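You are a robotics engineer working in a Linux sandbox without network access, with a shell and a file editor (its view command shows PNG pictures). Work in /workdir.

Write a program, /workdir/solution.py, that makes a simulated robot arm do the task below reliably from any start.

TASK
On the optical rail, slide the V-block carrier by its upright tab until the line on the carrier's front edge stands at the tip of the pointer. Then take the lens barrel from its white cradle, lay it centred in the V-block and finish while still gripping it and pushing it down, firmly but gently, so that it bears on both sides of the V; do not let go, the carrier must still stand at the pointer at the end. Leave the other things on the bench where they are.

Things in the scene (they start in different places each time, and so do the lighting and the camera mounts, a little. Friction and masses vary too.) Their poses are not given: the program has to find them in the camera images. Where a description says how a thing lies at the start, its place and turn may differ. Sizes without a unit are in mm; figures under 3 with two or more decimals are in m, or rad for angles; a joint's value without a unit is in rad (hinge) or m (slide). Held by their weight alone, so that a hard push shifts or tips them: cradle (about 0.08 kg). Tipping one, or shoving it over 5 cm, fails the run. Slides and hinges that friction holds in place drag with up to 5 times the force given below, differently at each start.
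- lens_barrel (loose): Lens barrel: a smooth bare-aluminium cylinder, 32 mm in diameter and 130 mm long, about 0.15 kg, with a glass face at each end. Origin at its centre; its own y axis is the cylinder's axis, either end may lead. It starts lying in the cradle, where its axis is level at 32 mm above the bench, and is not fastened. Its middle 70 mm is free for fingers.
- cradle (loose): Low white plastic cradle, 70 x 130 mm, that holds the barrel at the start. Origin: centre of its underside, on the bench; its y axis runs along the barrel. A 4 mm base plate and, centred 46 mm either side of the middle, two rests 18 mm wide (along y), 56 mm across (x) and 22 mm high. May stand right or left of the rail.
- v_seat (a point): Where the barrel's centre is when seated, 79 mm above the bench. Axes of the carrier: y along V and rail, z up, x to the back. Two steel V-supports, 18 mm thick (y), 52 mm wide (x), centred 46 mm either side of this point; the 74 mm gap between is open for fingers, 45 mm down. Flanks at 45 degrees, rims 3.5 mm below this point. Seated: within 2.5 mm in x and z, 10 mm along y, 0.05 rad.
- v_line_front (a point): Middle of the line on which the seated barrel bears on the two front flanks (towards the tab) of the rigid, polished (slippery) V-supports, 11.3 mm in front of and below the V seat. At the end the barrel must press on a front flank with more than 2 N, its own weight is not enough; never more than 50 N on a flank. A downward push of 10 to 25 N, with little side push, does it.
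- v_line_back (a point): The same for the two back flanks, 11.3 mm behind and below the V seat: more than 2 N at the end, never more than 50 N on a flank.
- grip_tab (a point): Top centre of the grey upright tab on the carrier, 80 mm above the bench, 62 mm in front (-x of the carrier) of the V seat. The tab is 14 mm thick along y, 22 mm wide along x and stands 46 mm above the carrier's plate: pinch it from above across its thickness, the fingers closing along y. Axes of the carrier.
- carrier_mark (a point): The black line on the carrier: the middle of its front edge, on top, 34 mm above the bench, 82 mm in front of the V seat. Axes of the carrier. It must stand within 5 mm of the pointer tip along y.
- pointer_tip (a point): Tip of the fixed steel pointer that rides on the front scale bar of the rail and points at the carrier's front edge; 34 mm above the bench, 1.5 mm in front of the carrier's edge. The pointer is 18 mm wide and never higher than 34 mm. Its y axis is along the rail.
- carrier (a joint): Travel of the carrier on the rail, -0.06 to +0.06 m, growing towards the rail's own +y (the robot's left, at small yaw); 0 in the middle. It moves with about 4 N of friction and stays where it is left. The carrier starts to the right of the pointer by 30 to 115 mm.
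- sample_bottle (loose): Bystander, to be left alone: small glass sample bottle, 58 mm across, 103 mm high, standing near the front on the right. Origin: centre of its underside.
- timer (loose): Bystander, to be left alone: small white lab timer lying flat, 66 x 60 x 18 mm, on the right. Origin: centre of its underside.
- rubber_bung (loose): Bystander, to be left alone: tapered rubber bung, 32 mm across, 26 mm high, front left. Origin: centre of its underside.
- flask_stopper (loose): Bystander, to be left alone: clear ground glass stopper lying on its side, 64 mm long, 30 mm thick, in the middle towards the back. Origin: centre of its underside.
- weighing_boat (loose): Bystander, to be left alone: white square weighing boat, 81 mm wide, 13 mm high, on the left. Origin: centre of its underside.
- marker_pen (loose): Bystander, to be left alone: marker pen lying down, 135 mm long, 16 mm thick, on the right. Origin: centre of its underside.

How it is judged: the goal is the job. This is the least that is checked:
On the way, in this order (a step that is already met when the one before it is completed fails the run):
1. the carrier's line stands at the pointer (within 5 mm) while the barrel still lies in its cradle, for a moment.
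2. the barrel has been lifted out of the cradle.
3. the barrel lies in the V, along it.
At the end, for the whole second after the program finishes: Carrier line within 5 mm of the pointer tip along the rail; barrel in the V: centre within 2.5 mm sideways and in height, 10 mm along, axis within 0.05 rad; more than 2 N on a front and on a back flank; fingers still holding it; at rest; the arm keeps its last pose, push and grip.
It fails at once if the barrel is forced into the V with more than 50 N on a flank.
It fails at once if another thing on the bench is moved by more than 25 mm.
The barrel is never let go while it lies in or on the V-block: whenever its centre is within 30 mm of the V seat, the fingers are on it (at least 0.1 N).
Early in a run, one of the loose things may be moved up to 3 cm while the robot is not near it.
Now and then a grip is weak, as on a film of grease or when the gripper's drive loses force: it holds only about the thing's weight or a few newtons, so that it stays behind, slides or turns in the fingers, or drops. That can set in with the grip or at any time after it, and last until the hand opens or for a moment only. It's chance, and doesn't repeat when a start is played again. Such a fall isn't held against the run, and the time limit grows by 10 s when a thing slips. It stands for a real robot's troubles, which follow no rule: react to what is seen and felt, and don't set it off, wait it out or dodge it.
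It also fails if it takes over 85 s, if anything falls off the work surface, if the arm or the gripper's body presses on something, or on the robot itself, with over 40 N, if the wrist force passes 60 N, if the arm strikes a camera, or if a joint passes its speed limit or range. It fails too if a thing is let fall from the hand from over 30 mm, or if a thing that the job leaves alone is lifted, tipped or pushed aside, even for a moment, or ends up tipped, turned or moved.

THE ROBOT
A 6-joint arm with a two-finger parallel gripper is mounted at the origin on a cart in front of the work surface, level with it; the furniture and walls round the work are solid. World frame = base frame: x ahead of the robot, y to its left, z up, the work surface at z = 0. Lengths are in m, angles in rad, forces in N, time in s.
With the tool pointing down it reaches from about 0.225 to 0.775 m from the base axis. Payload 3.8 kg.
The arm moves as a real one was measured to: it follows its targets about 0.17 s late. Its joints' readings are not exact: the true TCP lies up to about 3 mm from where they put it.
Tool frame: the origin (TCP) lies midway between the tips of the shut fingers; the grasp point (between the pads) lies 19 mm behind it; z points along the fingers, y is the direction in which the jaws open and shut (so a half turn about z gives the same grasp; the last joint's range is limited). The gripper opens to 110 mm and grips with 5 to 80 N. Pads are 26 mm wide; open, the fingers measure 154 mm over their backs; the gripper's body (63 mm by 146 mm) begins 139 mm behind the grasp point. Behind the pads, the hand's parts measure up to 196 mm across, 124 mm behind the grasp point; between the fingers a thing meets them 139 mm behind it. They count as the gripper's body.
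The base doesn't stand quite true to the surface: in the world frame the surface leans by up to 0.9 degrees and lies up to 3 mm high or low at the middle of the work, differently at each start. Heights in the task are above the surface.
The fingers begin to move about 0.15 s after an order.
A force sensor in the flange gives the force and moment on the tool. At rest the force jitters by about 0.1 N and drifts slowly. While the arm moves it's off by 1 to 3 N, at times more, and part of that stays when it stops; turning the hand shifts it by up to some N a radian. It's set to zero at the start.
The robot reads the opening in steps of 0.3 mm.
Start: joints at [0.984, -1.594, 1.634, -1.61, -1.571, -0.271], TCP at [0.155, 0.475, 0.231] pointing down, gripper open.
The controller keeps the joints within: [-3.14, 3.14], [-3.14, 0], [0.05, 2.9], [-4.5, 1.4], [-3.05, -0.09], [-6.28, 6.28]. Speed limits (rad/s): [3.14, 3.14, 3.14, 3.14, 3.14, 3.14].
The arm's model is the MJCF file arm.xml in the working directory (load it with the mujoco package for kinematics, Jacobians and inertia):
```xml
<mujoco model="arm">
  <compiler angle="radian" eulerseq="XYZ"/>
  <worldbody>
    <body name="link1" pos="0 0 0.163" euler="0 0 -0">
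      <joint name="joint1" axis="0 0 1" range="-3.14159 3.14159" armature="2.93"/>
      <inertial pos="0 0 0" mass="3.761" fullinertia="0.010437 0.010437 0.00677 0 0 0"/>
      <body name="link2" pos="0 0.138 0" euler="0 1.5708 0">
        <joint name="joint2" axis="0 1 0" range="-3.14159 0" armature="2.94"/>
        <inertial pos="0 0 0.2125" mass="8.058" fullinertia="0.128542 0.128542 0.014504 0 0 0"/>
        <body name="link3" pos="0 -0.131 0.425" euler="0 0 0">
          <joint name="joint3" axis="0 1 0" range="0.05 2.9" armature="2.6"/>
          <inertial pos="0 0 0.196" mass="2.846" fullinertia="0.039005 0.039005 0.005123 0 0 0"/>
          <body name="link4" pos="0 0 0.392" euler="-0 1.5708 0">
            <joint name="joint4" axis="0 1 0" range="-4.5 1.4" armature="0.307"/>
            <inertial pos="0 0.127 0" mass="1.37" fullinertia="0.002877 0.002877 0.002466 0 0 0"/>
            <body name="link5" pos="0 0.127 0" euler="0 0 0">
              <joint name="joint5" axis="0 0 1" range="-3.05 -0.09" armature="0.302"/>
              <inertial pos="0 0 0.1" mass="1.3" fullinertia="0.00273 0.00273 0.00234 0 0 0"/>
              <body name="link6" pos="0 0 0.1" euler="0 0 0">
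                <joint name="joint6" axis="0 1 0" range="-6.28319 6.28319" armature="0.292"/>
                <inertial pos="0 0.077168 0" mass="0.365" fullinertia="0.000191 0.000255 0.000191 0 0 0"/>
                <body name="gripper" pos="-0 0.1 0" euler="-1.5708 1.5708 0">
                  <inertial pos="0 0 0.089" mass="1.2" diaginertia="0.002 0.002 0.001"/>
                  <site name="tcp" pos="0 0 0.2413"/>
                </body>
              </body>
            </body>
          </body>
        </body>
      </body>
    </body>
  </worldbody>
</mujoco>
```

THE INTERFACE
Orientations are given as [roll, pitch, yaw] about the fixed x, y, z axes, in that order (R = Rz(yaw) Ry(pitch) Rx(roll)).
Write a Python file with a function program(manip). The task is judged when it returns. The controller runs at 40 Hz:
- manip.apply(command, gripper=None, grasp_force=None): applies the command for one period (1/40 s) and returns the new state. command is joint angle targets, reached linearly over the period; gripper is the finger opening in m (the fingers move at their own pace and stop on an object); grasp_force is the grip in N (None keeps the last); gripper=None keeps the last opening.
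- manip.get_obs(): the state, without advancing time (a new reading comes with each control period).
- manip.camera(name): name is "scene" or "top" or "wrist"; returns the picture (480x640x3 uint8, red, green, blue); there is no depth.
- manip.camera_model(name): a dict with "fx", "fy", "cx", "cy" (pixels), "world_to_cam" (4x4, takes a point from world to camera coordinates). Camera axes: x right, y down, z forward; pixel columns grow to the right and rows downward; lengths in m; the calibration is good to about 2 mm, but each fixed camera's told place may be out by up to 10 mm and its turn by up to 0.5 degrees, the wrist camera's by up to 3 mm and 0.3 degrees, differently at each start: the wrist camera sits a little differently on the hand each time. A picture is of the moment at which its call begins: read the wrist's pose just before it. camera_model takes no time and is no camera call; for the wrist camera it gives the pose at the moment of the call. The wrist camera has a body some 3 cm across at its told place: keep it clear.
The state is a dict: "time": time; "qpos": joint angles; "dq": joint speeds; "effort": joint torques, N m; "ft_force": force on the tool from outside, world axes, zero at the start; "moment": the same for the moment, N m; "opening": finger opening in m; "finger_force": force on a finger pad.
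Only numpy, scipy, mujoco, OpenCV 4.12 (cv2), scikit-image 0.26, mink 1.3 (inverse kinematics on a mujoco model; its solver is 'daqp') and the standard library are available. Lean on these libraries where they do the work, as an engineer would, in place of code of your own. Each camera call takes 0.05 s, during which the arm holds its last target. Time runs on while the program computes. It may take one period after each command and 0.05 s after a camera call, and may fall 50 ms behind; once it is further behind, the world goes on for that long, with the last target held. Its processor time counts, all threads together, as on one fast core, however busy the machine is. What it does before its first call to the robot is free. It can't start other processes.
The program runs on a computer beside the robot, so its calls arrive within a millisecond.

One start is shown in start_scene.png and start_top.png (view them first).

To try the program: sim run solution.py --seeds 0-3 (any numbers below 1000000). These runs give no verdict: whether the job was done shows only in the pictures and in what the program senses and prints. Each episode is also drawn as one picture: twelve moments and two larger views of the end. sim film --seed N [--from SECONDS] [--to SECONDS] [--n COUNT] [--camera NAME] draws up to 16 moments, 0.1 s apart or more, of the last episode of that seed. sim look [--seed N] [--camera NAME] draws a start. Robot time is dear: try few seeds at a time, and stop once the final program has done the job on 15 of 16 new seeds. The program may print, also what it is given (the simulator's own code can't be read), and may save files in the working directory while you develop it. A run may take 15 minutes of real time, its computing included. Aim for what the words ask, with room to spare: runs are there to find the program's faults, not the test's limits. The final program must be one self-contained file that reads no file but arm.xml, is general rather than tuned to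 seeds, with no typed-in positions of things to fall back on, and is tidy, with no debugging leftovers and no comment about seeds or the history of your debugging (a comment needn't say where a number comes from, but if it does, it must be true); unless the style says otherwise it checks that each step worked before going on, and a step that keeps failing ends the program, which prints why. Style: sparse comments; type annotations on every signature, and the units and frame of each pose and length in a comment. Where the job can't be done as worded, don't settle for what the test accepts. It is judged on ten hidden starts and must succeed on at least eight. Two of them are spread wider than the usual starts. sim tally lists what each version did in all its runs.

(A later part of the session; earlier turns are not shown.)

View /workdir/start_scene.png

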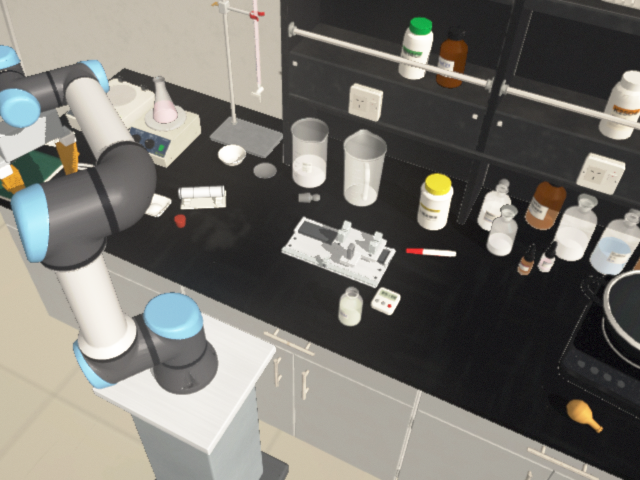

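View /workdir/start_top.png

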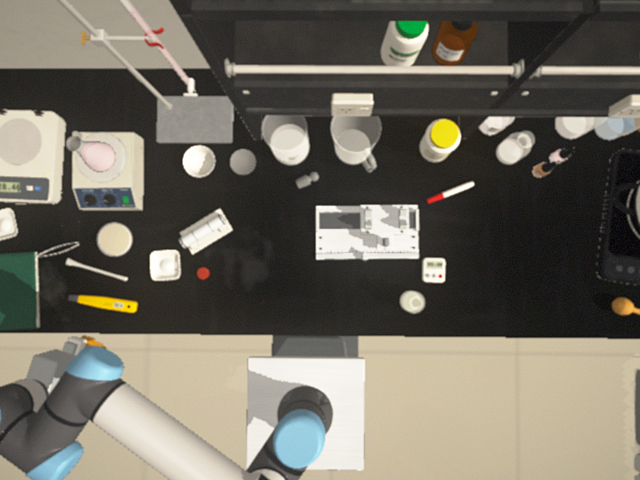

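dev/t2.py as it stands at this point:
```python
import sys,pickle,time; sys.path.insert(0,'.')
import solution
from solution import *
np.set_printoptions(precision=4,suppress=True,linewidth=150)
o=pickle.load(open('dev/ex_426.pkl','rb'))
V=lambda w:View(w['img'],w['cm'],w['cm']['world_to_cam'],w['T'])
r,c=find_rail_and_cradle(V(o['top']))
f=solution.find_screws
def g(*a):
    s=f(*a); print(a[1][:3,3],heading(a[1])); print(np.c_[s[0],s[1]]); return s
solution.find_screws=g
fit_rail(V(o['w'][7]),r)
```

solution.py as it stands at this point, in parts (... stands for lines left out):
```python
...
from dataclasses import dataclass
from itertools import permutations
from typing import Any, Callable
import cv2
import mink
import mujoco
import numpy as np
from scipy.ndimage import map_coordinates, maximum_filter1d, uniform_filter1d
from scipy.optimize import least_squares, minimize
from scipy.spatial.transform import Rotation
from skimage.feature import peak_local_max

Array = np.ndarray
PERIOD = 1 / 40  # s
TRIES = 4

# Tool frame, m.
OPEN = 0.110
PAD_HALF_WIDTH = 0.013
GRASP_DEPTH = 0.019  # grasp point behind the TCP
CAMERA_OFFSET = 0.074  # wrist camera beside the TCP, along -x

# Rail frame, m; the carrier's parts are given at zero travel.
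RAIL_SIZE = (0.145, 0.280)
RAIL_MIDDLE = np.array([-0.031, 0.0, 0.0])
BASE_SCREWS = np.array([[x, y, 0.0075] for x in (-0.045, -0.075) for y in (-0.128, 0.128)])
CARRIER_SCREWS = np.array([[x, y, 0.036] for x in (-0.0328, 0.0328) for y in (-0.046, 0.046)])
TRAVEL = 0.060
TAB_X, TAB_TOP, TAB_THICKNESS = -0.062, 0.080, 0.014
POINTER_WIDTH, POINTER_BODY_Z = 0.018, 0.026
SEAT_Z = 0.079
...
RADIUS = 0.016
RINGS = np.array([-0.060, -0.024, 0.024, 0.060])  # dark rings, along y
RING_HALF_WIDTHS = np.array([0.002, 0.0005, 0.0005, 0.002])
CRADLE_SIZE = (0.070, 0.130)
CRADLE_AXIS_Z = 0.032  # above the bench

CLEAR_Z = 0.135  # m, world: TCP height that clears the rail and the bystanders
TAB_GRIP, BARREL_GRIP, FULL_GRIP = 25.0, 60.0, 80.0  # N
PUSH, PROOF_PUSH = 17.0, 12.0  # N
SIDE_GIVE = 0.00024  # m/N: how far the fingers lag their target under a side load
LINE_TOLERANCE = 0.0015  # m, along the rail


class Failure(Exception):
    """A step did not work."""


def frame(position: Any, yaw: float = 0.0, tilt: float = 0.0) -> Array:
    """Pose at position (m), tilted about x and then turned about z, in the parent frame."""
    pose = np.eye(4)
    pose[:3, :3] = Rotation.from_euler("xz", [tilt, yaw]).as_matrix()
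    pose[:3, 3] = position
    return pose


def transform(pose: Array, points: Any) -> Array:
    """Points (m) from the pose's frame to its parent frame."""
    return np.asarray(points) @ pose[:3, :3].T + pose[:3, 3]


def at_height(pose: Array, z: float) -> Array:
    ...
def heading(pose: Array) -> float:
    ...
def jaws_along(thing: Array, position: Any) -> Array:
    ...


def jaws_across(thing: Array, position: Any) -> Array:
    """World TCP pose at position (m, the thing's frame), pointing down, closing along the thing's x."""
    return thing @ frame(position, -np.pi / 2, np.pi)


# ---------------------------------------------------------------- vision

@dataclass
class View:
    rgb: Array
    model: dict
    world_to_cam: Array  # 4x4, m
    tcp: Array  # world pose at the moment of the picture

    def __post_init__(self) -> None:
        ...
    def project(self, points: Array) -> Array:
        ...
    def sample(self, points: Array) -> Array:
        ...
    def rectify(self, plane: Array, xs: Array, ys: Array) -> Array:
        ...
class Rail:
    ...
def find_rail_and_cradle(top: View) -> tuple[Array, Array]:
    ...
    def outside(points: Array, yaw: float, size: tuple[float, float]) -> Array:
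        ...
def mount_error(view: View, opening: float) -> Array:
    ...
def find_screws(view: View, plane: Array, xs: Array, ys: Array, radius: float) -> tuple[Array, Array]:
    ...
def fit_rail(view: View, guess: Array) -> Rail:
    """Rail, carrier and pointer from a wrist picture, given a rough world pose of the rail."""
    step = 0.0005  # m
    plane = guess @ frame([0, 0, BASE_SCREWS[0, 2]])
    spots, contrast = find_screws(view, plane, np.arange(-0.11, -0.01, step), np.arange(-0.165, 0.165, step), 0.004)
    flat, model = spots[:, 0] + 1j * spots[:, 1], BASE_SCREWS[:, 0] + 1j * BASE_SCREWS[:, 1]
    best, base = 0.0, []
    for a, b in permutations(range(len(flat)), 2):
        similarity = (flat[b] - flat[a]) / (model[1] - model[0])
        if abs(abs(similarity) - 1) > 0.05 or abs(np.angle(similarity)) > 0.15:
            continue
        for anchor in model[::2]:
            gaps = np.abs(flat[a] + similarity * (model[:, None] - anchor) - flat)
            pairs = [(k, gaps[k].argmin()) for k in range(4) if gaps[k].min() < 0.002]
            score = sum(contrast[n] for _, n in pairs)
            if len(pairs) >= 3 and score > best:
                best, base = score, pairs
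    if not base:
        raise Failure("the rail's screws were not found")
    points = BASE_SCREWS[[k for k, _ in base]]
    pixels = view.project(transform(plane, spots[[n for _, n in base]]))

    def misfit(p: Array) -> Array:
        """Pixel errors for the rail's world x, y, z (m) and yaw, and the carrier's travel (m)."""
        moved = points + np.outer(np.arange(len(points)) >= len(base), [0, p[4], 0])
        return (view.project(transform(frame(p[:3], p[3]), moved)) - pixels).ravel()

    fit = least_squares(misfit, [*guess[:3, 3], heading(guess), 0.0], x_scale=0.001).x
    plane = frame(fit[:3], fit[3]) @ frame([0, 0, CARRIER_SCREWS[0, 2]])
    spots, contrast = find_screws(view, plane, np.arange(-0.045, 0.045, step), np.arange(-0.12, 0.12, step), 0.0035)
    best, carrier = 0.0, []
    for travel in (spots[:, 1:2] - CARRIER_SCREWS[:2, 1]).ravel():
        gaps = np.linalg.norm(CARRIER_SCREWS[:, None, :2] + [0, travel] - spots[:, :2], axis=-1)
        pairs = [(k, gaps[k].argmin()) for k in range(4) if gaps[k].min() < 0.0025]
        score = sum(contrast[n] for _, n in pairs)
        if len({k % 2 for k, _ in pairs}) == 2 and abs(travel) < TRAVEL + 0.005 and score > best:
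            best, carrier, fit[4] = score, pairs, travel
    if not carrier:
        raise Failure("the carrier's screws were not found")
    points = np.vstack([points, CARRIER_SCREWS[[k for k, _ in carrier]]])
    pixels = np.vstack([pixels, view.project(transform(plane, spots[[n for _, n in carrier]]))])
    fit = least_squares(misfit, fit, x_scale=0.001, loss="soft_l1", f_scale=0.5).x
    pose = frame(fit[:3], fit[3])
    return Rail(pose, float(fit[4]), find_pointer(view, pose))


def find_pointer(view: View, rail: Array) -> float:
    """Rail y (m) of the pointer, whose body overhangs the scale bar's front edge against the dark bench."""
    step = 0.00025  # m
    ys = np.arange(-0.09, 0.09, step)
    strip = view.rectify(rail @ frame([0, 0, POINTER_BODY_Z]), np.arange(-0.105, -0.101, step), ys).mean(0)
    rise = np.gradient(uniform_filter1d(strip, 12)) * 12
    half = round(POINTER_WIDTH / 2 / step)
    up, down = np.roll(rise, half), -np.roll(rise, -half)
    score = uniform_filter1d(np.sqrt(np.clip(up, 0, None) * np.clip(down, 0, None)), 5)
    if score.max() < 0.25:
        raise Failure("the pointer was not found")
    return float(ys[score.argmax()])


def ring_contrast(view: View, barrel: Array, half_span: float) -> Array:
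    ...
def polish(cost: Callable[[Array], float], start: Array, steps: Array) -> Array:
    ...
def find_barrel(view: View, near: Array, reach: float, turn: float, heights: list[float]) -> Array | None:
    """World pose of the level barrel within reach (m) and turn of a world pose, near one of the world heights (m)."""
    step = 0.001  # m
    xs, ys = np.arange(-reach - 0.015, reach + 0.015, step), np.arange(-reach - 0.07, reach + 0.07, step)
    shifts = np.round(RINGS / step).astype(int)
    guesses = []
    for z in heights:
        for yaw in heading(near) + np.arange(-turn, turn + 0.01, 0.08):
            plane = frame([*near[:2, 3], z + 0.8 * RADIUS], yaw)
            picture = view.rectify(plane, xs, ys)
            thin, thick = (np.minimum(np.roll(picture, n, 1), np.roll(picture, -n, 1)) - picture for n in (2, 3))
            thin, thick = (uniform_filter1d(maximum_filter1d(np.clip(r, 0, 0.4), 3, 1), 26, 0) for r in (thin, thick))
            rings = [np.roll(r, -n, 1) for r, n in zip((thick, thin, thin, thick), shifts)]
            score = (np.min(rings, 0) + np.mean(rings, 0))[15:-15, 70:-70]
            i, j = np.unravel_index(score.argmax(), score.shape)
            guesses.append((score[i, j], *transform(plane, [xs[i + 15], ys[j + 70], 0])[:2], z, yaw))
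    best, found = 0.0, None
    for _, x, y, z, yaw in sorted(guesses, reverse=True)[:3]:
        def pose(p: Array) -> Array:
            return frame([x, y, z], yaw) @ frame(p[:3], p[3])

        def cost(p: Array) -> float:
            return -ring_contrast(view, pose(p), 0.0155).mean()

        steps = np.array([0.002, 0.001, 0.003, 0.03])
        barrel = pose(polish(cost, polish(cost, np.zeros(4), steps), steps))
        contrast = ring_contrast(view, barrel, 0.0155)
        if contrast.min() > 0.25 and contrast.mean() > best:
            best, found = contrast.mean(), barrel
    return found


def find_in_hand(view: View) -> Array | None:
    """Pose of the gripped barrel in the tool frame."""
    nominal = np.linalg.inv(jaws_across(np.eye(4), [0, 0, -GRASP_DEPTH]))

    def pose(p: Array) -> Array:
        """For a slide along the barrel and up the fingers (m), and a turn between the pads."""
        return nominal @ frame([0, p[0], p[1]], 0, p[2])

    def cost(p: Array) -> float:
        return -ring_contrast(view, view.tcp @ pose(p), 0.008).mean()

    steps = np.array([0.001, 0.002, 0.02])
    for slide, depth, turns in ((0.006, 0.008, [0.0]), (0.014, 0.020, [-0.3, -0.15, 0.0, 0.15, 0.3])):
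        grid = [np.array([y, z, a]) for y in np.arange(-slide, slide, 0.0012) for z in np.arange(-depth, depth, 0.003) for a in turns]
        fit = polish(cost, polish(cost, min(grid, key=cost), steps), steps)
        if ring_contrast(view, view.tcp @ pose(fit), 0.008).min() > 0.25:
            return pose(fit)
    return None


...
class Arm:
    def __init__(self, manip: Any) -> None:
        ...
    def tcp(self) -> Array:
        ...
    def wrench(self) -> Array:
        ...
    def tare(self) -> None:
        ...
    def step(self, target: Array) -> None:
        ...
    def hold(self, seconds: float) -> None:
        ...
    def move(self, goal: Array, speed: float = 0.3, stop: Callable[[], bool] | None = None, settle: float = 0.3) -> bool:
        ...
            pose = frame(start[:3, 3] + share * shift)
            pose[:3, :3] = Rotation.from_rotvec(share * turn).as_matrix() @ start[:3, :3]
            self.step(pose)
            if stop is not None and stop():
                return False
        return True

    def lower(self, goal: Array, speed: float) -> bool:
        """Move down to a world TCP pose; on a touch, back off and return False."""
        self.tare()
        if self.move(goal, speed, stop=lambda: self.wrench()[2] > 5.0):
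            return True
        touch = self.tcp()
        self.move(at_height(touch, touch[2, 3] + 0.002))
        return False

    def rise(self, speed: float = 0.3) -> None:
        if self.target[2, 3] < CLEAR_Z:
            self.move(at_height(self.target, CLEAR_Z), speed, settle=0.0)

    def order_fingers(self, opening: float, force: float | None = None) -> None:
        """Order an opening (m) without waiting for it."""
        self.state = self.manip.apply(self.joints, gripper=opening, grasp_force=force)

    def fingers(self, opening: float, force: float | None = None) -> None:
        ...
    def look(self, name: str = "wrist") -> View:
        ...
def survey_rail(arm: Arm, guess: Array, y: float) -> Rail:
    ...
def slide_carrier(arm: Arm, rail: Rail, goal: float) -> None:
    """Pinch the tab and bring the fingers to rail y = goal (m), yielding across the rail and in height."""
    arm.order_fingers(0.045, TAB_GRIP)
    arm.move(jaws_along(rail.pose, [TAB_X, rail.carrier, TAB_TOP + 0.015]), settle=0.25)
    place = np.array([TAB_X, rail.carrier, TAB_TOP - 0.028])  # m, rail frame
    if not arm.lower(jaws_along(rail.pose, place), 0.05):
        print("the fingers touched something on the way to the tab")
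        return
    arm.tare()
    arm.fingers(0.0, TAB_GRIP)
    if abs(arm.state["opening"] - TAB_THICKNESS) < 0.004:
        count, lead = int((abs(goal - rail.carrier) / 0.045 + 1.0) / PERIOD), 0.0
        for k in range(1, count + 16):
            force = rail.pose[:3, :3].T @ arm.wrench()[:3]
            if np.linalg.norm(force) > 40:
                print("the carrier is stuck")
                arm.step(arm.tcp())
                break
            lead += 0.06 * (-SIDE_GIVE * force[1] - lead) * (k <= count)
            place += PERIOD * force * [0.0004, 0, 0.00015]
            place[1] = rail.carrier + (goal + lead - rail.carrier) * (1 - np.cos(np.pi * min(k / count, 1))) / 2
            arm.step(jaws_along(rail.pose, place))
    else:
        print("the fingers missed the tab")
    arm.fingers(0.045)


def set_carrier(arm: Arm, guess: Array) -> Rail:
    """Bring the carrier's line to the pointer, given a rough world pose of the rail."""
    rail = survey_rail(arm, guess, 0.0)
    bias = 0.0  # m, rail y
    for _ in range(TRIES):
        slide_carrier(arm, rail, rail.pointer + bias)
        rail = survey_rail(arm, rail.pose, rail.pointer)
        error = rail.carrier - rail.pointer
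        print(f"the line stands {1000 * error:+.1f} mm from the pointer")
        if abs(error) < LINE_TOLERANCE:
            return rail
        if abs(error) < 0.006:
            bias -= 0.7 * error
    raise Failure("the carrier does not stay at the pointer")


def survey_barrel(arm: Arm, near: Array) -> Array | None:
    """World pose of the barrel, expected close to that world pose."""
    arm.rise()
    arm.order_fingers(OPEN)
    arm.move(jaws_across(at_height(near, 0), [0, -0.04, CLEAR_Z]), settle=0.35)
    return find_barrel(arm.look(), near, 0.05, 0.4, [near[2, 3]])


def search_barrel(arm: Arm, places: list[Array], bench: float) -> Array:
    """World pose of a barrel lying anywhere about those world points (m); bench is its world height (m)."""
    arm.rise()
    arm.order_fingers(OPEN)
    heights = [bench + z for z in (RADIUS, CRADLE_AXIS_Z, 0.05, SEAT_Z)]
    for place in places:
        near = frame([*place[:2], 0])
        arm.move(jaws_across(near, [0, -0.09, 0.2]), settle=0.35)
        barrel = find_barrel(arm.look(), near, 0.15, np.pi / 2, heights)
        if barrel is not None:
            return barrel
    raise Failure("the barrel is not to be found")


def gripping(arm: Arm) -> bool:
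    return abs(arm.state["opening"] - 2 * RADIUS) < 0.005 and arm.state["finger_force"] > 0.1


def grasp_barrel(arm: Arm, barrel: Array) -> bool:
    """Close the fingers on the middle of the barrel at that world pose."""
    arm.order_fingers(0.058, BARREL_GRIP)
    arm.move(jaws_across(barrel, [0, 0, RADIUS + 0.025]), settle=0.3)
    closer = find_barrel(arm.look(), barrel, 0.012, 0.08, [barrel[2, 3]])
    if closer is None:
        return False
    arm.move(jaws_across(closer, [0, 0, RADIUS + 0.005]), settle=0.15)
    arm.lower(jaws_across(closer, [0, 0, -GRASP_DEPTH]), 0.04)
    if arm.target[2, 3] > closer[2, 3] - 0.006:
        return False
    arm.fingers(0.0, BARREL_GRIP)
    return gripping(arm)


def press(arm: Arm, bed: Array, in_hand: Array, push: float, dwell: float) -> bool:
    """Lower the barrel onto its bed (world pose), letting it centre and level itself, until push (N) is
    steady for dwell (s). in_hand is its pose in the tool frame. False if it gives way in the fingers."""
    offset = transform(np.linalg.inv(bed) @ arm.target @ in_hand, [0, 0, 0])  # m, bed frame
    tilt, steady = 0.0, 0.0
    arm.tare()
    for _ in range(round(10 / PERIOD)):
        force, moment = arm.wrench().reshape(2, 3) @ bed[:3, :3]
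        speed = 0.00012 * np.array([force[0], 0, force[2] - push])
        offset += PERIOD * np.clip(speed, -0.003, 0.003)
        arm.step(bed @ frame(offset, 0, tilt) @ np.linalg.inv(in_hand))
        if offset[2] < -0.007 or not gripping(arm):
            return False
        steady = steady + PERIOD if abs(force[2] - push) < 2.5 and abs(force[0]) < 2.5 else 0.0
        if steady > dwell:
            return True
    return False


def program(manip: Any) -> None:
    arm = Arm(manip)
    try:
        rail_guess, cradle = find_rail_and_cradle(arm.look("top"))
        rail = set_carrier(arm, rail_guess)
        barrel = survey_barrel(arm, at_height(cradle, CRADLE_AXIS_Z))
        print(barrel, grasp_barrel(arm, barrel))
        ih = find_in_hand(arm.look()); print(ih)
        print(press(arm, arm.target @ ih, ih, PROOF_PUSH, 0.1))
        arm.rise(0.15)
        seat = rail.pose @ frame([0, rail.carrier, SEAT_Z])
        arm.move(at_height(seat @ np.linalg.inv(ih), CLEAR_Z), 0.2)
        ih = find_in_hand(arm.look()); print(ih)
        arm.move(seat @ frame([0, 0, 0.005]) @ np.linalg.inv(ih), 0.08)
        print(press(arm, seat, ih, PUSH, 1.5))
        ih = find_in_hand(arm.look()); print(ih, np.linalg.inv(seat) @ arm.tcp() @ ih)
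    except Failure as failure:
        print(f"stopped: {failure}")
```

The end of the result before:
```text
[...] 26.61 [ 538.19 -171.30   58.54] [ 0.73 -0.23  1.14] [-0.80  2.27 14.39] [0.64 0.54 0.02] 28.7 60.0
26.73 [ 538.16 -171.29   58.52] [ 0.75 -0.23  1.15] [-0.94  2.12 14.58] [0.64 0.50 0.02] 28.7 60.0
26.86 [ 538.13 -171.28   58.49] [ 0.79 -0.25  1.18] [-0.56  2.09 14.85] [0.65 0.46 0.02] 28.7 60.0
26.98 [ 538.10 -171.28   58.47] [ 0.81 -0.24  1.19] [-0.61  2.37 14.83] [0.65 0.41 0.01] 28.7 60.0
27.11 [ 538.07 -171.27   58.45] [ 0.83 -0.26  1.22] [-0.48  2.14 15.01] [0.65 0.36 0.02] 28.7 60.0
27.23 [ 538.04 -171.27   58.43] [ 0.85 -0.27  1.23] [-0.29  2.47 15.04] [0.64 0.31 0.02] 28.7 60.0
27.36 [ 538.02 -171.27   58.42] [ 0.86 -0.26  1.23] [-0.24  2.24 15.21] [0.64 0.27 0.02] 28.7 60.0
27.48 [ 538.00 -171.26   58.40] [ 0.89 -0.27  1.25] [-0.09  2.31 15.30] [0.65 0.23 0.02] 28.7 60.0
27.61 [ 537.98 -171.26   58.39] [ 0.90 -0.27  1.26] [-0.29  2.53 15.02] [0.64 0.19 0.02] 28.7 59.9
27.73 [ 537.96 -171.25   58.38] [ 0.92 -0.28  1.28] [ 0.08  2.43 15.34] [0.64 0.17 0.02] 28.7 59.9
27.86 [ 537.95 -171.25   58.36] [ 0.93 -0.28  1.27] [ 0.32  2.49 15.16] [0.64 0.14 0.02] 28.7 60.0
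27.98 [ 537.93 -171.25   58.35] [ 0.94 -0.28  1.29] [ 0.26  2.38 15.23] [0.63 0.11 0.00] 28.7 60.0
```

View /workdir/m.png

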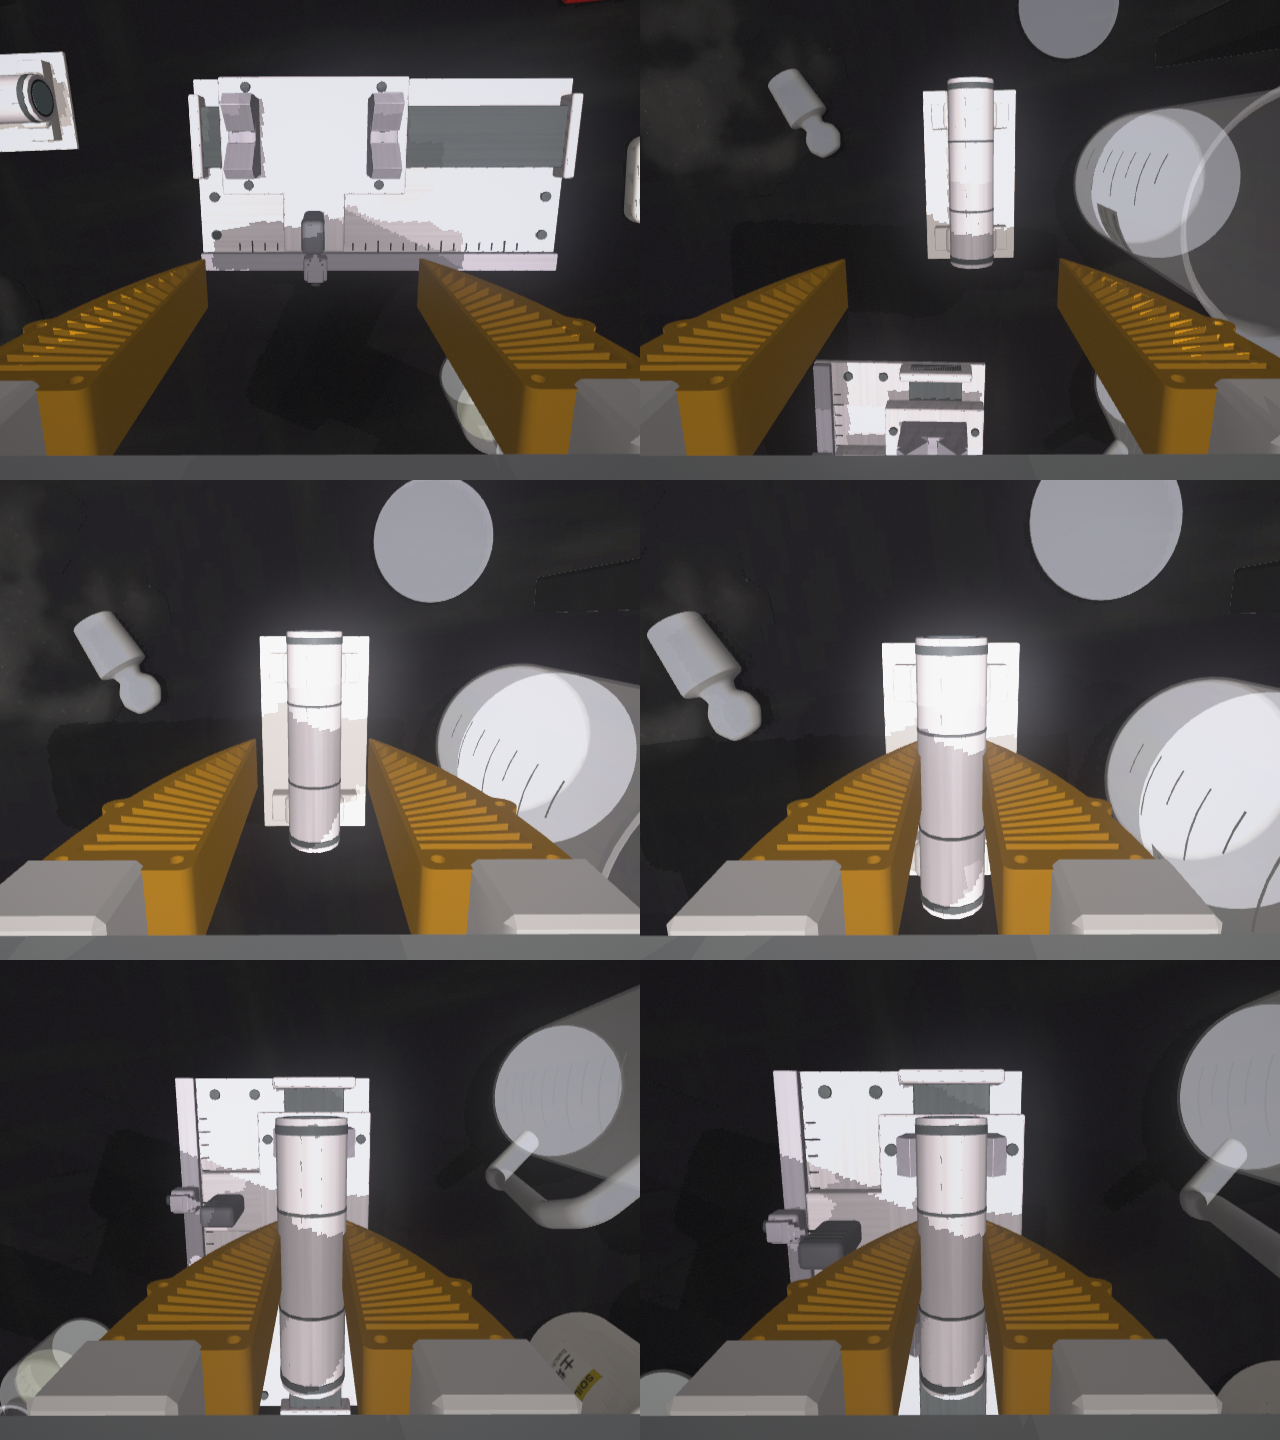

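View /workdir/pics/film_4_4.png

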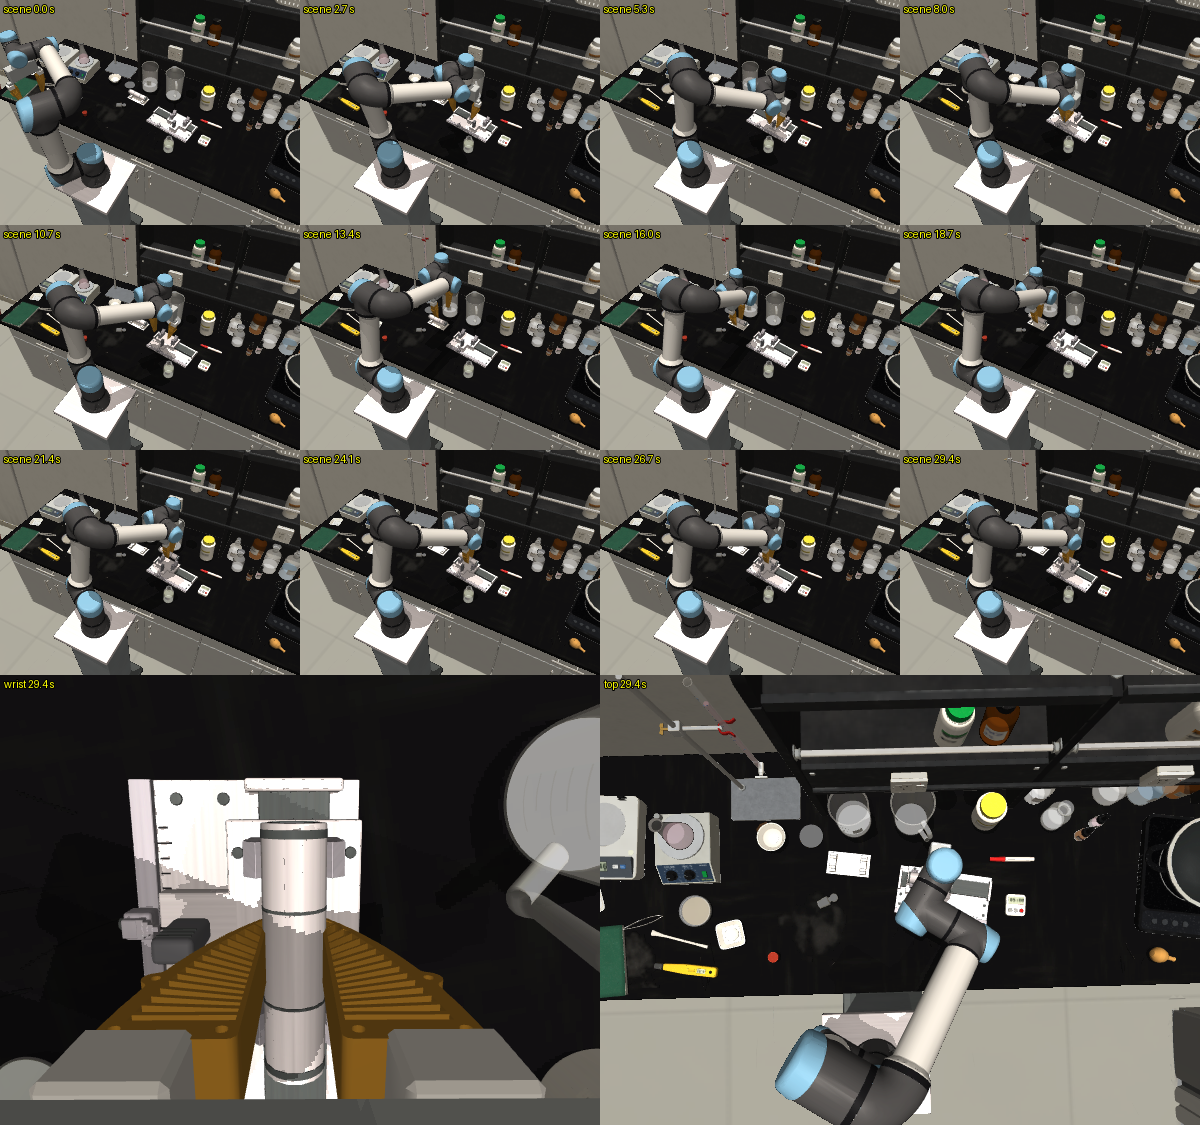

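```bash
cd /workdir; python3 - <<'E'
import cv2,numpy as np,pickle
o=pickle.load(open('dev/ex_426.pkl','rb'))
cv2.imwrite('m.png',np.vstack([cv2.resize(o[k]['img'][:240,:,::-1],None,fx=2,fy=2,interpolation=cv2.INTER_CUBIC) for k in('top','scene')]))
E
for s in 10 11 12 13 14 15 16 17 18 19 20 21; do sim look --seed $s --camera top; done | sed 's/picture: //' > dev/l.txt
python3 - <<'E'
import cv2,numpy as np
im=[cv2.imread(l.strip())[100:340,110:530] for l in open('/workdir/dev/l.txt')]
cv2.imwrite('/workdir/m2.png',np.vstack([np.hstack(im[i:i+3]) for i in range(0,12,3)]))
E
```

View /workdir/m.png

View /workdir/m2.png

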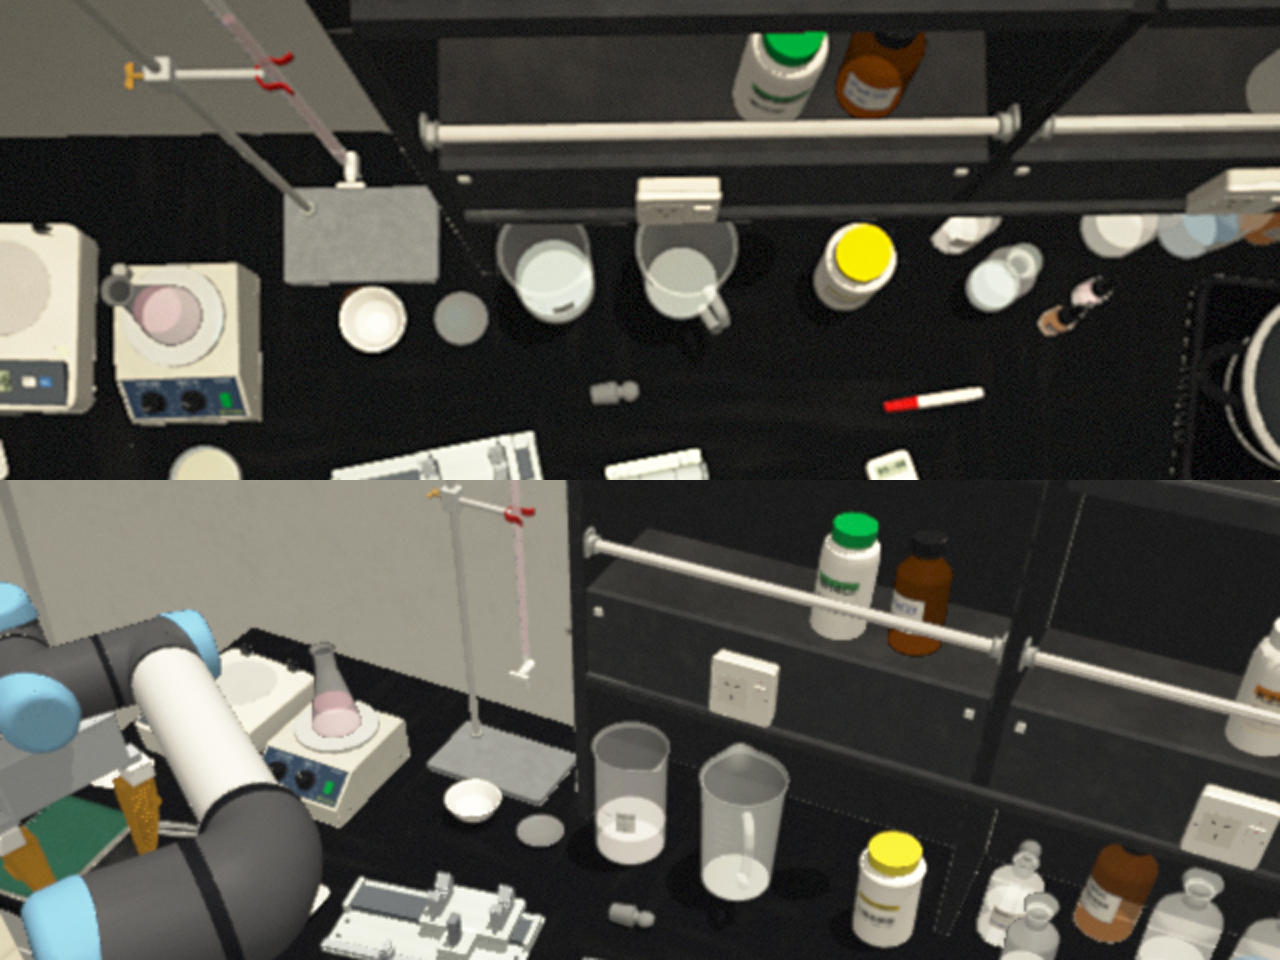

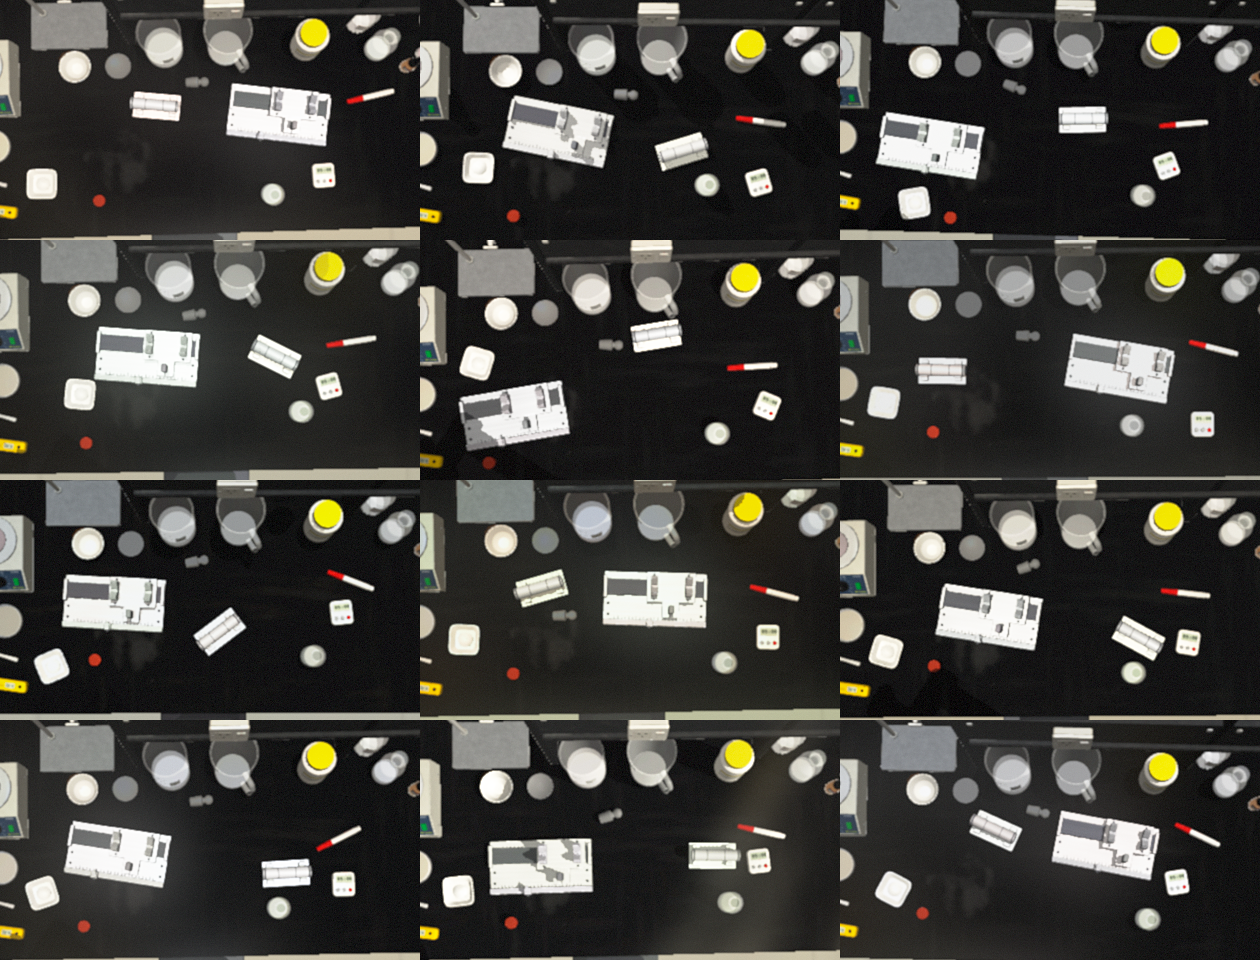

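```bash
cd /workdir; python3 - <<'E'
s=open('solution.py').read()

# carrier screws as their own step, shared by the survey and the checks with the barrel in hand
old=s[s.index("    plane = frame(fit[:3], fit[3]) @ frame([0, 0, CARRIER_SCREWS[0, 2]])"):s.index("    fit = least_squares(misfit, fit, x_scale=0.001, loss")]
s=s.replace(old,'''    fit[4], screws, seen = find_carrier(view, frame(fit[:3], fit[3]))
    points, pixels = np.vstack([points, screws]), np.vstack([pixels, view.project(seen)])
''')
s=s.replace('''def find_pointer(''','''def find_carrier(view: View, rail: Array) -> tuple[float, Array, Array]:
    """Travel (m), and the carrier's screws that were found (m): in the rail frame at zero travel, and in the world."""
    step = 0.0005  # m
    plane = rail @ frame([0, 0, CARRIER_SCREWS[0, 2]])
    spots, contrast = find_screws(view, plane, np.arange(-0.045, 0.045, step), np.arange(-0.12, 0.12, step), 0.0035)
    best, found = 0.0, None
    for travel in (spots[:, 1:2] - CARRIER_SCREWS[:2, 1]).ravel():
        gaps = np.linalg.norm(CARRIER_SCREWS[:, None, :2] + [0, travel] - spots[:, :2], axis=-1)
        screws = np.flatnonzero(gaps.min(1) < 0.0025)
        matches = gaps.argmin(1)[screws]
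        if len(set(screws % 2)) == 2 and abs(travel) < TRAVEL + 0.005 and contrast[matches].sum() > best:
            best, found = contrast[matches].sum(), (travel, CARRIER_SCREWS[screws], transform(plane, spots[matches]))
    if found is None:
        raise Failure("the carrier's screws were not found")
    return found


def carrier_shift(view: View, rail: Rail) -> float | None:
    """How far (m, rail y) the carrier is from the pointer, by its left pair of screws; None if they are hidden."""
    step = 0.0005  # m
    plane = rail.pose @ frame([0, rail.pointer + CARRIER_SCREWS[1, 1], CARRIER_SCREWS[1, 2]])
    spots, contrast = find_screws(view, plane, np.arange(-0.045, 0.045, step), np.arange(-0.04, 0.04, step), 0.0035)
    pairs = [(contrast[a] + contrast[b], (spots[a, 1] + spots[b, 1]) / 2) for a, b in permutations(range(len(spots)), 2)
             if np.linalg.norm(spots[b] - spots[a] - CARRIER_SCREWS[3] + CARRIER_SCREWS[1]) < 0.0025]
    return float(max(pairs)[1]) if pairs and max(pairs)[0] > 0.25 else None


def find_pointer(''')

s=s.replace('''    nominal = np.linalg.inv(jaws_across(np.eye(4), [0, 0, -GRASP_DEPTH]))

    def pose(p: Array) -> Array:
        """For a slide along the barrel and up the fingers (m), and a turn between the pads."""
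        return nominal @''','''
    def pose(p: Array) -> Array:
        """For a slide along the barrel and up the fingers (m), and a turn between the pads."""
        return CENTRED @''')
s=s.replace('''

# ---------------------------------------------------------------- vision
''','''

CENTRED = np.linalg.inv(jaws_across(np.eye(4), [0, 0, -GRASP_DEPTH]))  # barrel pose in the tool frame


# ---------------------------------------------------------------- vision
''')

old=s[s.index("    def lower("):s.index("    def rise(")]
s=s.replace(old,'''    def lower(self, goal: Array, speed: float) -> bool:
        """Move down to a world TCP pose; back off from a touch, and return False if a slow second try meets it too."""
        for pace in (speed, 0.015):
            self.tare()
            if self.move(goal, pace, stop=lambda: self.wrench()[2] > 5.0):
                return True
            touch = self.tcp()
            self.step(touch)
            self.move(at_height(touch, touch[2, 3] + 0.002))
        return False

''')
s=s.replace('''    arm.order_fingers(0.045, TAB_GRIP)
''','''    arm.fingers(NARROW, TAB_GRIP)
''').replace("    arm.fingers(0.045)\n","    arm.fingers(NARROW)\n").replace("OPEN = 0.110\n","OPEN, NARROW = 0.110, 0.047  # finger openings: to look, to approach\n")
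old=s[s.index("def set_carrier("):]
s=s.replace(old,'''def set_carrier(arm: Arm, guess: Array) -> Rail:
    """Bring the carrier's line to the pointer, given a rough world pose of the rail."""
    rail = survey_rail(arm, guess, 0.0)
    bias = 0.0  # m, rail y
    for _ in range(TRIES):
        slide_carrier(arm, rail, rail.pointer + bias)
        rail = survey_rail(arm, rail.pose, rail.pointer)
        error = rail.carrier - rail.pointer
        print(f"the line stands {1000 * error:+.1f} mm from the pointer")
        if abs(error) < LINE_TOLERANCE:
            return rail
        if abs(error) < 0.006:
            bias -= 0.7 * error
    raise Failure("the carrier does not stay at the pointer")


def locate_barrel(arm: Arm, rest: Array, lost_at: Array | None) -> Array:
    """World pose of the barrel: near its rest (world pose), or else around where it was lost (world point, m)."""
    arm.rise()
    arm.order_fingers(OPEN)
    if lost_at is None or np.linalg.norm((lost_at - rest[:3, 3])[:2]) < 0.05:
        arm.move(jaws_across(at_height(rest, 0), [0, -0.04, CLEAR_Z]), settle=0.35)
        barrel = find_barrel(arm.look(), rest, 0.05, 0.4, [rest[2, 3]])
        if barrel is not None:
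            return barrel
    bench = rest[2, 3] - CRADLE_AXIS_Z
    heights = [bench + z for z in (RADIUS, CRADLE_AXIS_Z, 0.05, SEAT_Z)]
    centre = rest[:2, 3] if lost_at is None else lost_at[:2]
    for shift in ((0, 0), (0, 0), (-0.1, 0), (0, 0.18), (0, -0.18), (0.1, 0)):  # m, world
        near = frame([*np.clip(centre + shift, (0.32, -0.4), (0.58, 0.4)), 0])
        arm.move(jaws_across(near, [0, -0.09, 0.2]), settle=0.35)
        barrel = find_barrel(arm.look(), near, 0.15, np.pi / 2, heights)
        if barrel is not None:
            return barrel
    raise Failure("the barrel is not to be found")


def leaned(barrel: Array) -> Array:
    """The barrel's world pose rolled about its axis: far out, the hand leans away from the glassware at the back."""
    roll = np.eye(4)
    roll[:3, :3] = Rotation.from_euler("y", np.interp(barrel[0, 3], [0.53, 0.60], [0, -0.25])).as_matrix()
    return barrel @ roll


def gripping(arm: Arm) -> bool:
    return abs(arm.state["opening"] - 2 * RADIUS) < 0.006


def grasp_barrel(arm: Arm, barrel: Array, bench: float) -> Array:
    """Grip the middle of the barrel at that world pose; bench is a world height (m). Returns its tool-frame pose."""
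    arm.fingers(NARROW, BARREL_GRIP)
    arm.move(at_height(jaws_across(leaned(barrel), [0, 0, 0.04]), CLEAR_Z), settle=0.0)
    arm.move(jaws_across(leaned(barrel), [0, 0, 0.04]), settle=0.35)
    barrel = find_barrel(arm.look(), barrel, 0.012, 0.08, [barrel[2, 3]])
    if barrel is None:
        raise Setback("the barrel is not where it was seen")
    hand = leaned(barrel)
    depth = min(GRASP_DEPTH, barrel[2, 3] - bench - 0.005) - 0.012 * abs(hand[2, 0])
    arm.lower(jaws_across(hand, [0, 0, -depth]), 0.04)
    if arm.target[2, 3] > barrel[2, 3] - 0.005:
        raise Setback("the fingers are blocked above the barrel")
    arm.fingers(0.0, BARREL_GRIP)
    return check_hold(arm, arm.look(), None)


def check_hold(arm: Arm, view: View, before: Array | None) -> Array:
    """Tool-frame pose of the barrel, provided that it is firmly held and has not slid from the pose before."""
    in_hand = find_in_hand(view) if gripping(arm) else None
    if in_hand is None:
        raise Setback("the barrel is not properly between the fingers")
    if arm.state["finger_force"] < 0.5 * BARREL_GRIP:
        raise Setback("the grip has lost force")
    if before is not None:
        change = np.linalg.inv(before) @ in_hand
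        if np.linalg.norm(change[:3, 3]) > 0.003 or abs(change[2, 1]) > 0.08:
            raise Setback("the barrel has slid in the fingers")
    return in_hand


def press(arm: Arm, push: float, dwell: float, sink: float) -> bool:
    """Push the barrel down, yielding across its axis so that it centres itself, until push (N) has been steady
    for dwell (s) since the last tare. False if the hand sinks more than sink (m) instead."""
    floor = arm.tcp()[2, 3] - sink
    across = np.cross(np.cross([0, 0, 1], arm.target[:3, 1]), [0, 0, 1])
    across /= np.linalg.norm(across)
    steady = 0.0
    for _ in range(round(8 / PERIOD)):
        force = arm.wrench()[:3]
        side, excess = force @ across, force[2] - push
        velocity = np.clip(0.00035 * side, -0.003, 0.003) * across + [0, 0, 0.00017 * excess]  # m/s, world
        arm.step(frame(PERIOD * velocity) @ arm.target)
        if arm.tcp()[2, 3] < floor or not gripping(arm):
            return False
        steady = steady + PERIOD if abs(excess) < 2.5 and abs(side) < 2.5 else 0.0
        if steady > dwell:
            return True
    return False


def carry(arm: Arm, goal: Array, speed: float) -> None:
    """Take the barrel up and over to stand above a world TCP pose."""
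    for pose, pace, settle in ((arm.target, 0.12, 0.0), (goal, speed, 0.35)):
        if not arm.move(at_height(pose, CLEAR_Z), pace, stop=lambda: not gripping(arm), settle=settle):
            arm.hold(0.3)
            raise Setback("the barrel has dropped")


def check_carrier(view: View, rail: Rail) -> None:
    shift = carrier_shift(view, rail)
    print("carrier shift", shift)
    if shift is not None and abs(shift) > 0.004:
        raise CarrierMoved(f"the carrier has moved {1000 * shift:+.1f} mm off the pointer")


def seat_barrel(arm: Arm, rail: Rail, in_hand: Array) -> None:
    """Lay the gripped barrel (pose in the tool frame) in the V and push it home."""
    seat = rail.pose @ frame([0, rail.carrier, SEAT_Z])
    carry(arm, seat @ np.linalg.inv(in_hand), 0.2)
    view = arm.look()
    in_hand = check_hold(arm, view, in_hand)
    check_carrier(view, rail)
    arm.move(seat @ frame([0, 0, 0.02]) @ np.linalg.inv(in_hand), 0.08, settle=0.1)
    arm.lower(seat @ frame([0, 0, 0.004]) @ np.linalg.inv(in_hand), 0.025)
    arm.tare()
    if not press(arm, PUSH, 0.6, 0.009):
        print("the barrel gives way in the fingers; gripping harder")
        arm.order_fingers(0.0, FULL_GRIP)
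        if not (gripping(arm) and press(arm, PUSH, 0.6, 0.004)):
            raise Setback("the grip is too weak for the push")
    view = arm.look()
    error = np.linalg.inv(seat) @ view.tcp @ check_hold(arm, view, None)
    print("seat error", error[:3, 3], error[:3, 1])
    if np.any(np.abs(error[:3, 3]) > (0.005, 0.006, 0.004)) or np.hypot(error[0, 1], error[2, 1]) > 0.045:
        raise Setback("the barrel is not seated")
    check_carrier(view, rail)
    if abs(arm.wrench()[2] - PUSH) > 5:
        raise Setback("the push has not held")


def leave_v(arm: Arm, rail: Rail) -> None:
    """Lift the barrel clear of the flanks; if it stays behind, stop with the fingers still on it."""
    seat = transform(rail.pose, [0, rail.carrier, SEAT_Z])  # m, world
    if np.linalg.norm(transform(arm.target, [0, 0, -GRASP_DEPTH]) - seat) > 0.03:
        return
    start = arm.target
    for _ in range(TRIES):
        arm.move(at_height(start, start[2, 3] + 0.009), 0.015)
        view = arm.look()
        in_hand = find_in_hand(view)
        if in_hand is None or (view.tcp @ in_hand)[2, 3] > seat[2] + 0.003:
            return
        arm.lower(start, 0.015)
    raise Failure("the grip is too weak either to push the barrel or to lift it out of the V")


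def put_back(arm: Arm, rest: Array) -> None:
    """Lay the gripped barrel down at its rest (world pose)."""
    carry(arm, leaned(rest) @ np.linalg.inv(CENTRED), 0.2)
    in_hand = find_in_hand(arm.look())
    goal = leaned(rest) @ np.linalg.inv(CENTRED if in_hand is None else in_hand)
    if in_hand is not None:
        arm.move(at_height(goal, goal[2, 3] + 0.025), 0.1, settle=0.1)
    arm.lower(at_height(goal, max(goal[2, 3] - 0.001, rest[2, 3] - GRASP_DEPTH - 0.002)), 0.025)


def load_barrel(arm: Arm, rail: Rail, cradle: Array) -> None:
    """Take the barrel from the cradle (rough world pose) to the V, taking a fresh grip after any setback."""
    rest, lost_at = at_height(cradle, rail.pose[2, 3] + CRADLE_AXIS_Z), None
    for _ in range(TRIES + 1):
        barrel = locate_barrel(arm, rest, lost_at)
        in_cradle = np.linalg.norm((barrel - rest)[:2, 3]) < 0.06 and abs((barrel - rest)[2, 3]) < 0.01
        if in_cradle:
            rest = barrel
        lifted = False
        try:
            in_hand = grasp_barrel(arm, barrel, rest[2, 3] - CRADLE_AXIS_Z)
            arm.tare()
            if in_cradle and not press(arm, PROOF_PUSH, 0.05, 0.002):
                raise Setback("the grip does not hold a trial push")
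            lifted = True
            seat_barrel(arm, rail, in_hand)
            return
        except Setback as setback:
            print(f"trying again: {setback}")
            try:
                if lifted and gripping(arm):
                    leave_v(arm, rail)
                    put_back(arm, rest)
            except Setback as second:
                print(f"on the way back: {second}")
            lost_at = arm.tcp()[:3, 3]
            arm.fingers(NARROW)
            if isinstance(setback, CarrierMoved):
                rail = set_carrier(arm, rail.pose)
    raise Failure("the barrel could not be held and seated")


def program(manip: Any) -> None:
    arm = Arm(manip)
    try:
        rail, cradle = find_rail_and_cradle(arm.look("top"))
        load_barrel(arm, set_carrier(arm, rail), cradle)
        print(f"done: pushing the barrel into the V with {arm.wrench()[2]:.0f} N")
    except Failure as failure:
        print(f"stopped: {failure}")
''')
s=s.replace('''    """A step did not work."""
''','''    """A step did not work."""


class Setback(Exception):
    """Something went wrong that a fresh grip on the barrel can mend."""


class CarrierMoved(Setback):
    """The carrier has to be set again too."""
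''')
s=s.replace("PUSH, PROOF_PUSH = 17.0, 12.0","PUSH, PROOF_PUSH = 17.5, 12.0")
open('solution.py','w').write(s)
E
cat solution.py dev/rec.py > dev/run.py; sim run dev/run.py --seeds 14;  sim run dev/run.py --seeds 18-20
```

```text
seed 14: stopped at 12.50 s: the force at the wrist passed 60 N (12.5 s, 0.24 s of it while the program computed)
  peaks (forces smoothed over 0.04 s; joint_speed as a share of its limit): {'wrist_N': 60.03, 'joint_speed': 0.7}
  printed:
    [10.5] the line stands -0.5 mm from the pointer
    [12.5] dev/log_27194.pkl
seed 14 drawn, picture: /workdir/pics/film_5_14.png
1 run
seed 18: ran (27.57 s, 0.25 s of it while the program computed)
  peaks (forces smoothed over 0.04 s; joint_speed as a share of its limit): {'wrist_N': 15.08, 'joint_speed': 0.7}
  printed:
    [10.1] the line stands -0.3 mm from the pointer
    [21.2] carrier shift 0.0017500000000000362
    [26.2] seat error [-0.0017 -0.0001  0.0011] [-0.      1.      0.0009]
    [26.2] carrier shift 0.0020000000000000365
    [26.2] done: pushing the barrel into the V with 17 N
    [26.2] dev/log_21568.pkl
seed 19: ran (6.21 s, 0.26 s of it while the program computed)
  peaks (forces smoothed over 0.04 s; joint_speed as a share of its limit): {'wrist_N': 1.41, 'joint_speed': 0.29}
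  printed:
    [2.2] looking again: the fingertips are not in the wrist picture
    [3.0] looking again: the fingertips are not in the wrist picture
    [4.0] looking again: the two fingertips disagree about the camera's mount
    [4.9] looking again: the fingertips are not in the wrist picture
    [4.9] stopped: the rail could not be measured
    [4.9] dev/log_27127.pkl
seed 20: ran (26.15 s, 4.62 s of it while the program computed)
  peaks (forces smoothed over 0.04 s; joint_speed as a share of its limit): {'wrist_N': 7.03, 'joint_speed': 0.53}
  printed:
    [11.0] the line stands -1.4 mm from the pointer
    [24.0] stopped: the barrel is not to be found
    [24.0] dev/log_05717.pkl
seed 18 drawn, picture: /workdir/pics/film_8_18.png
seed 19 drawn, picture: /workdir/pics/film_8_19.png
seed 20 drawn, picture: /workdir/pics/film_8_20.png
3 run
```

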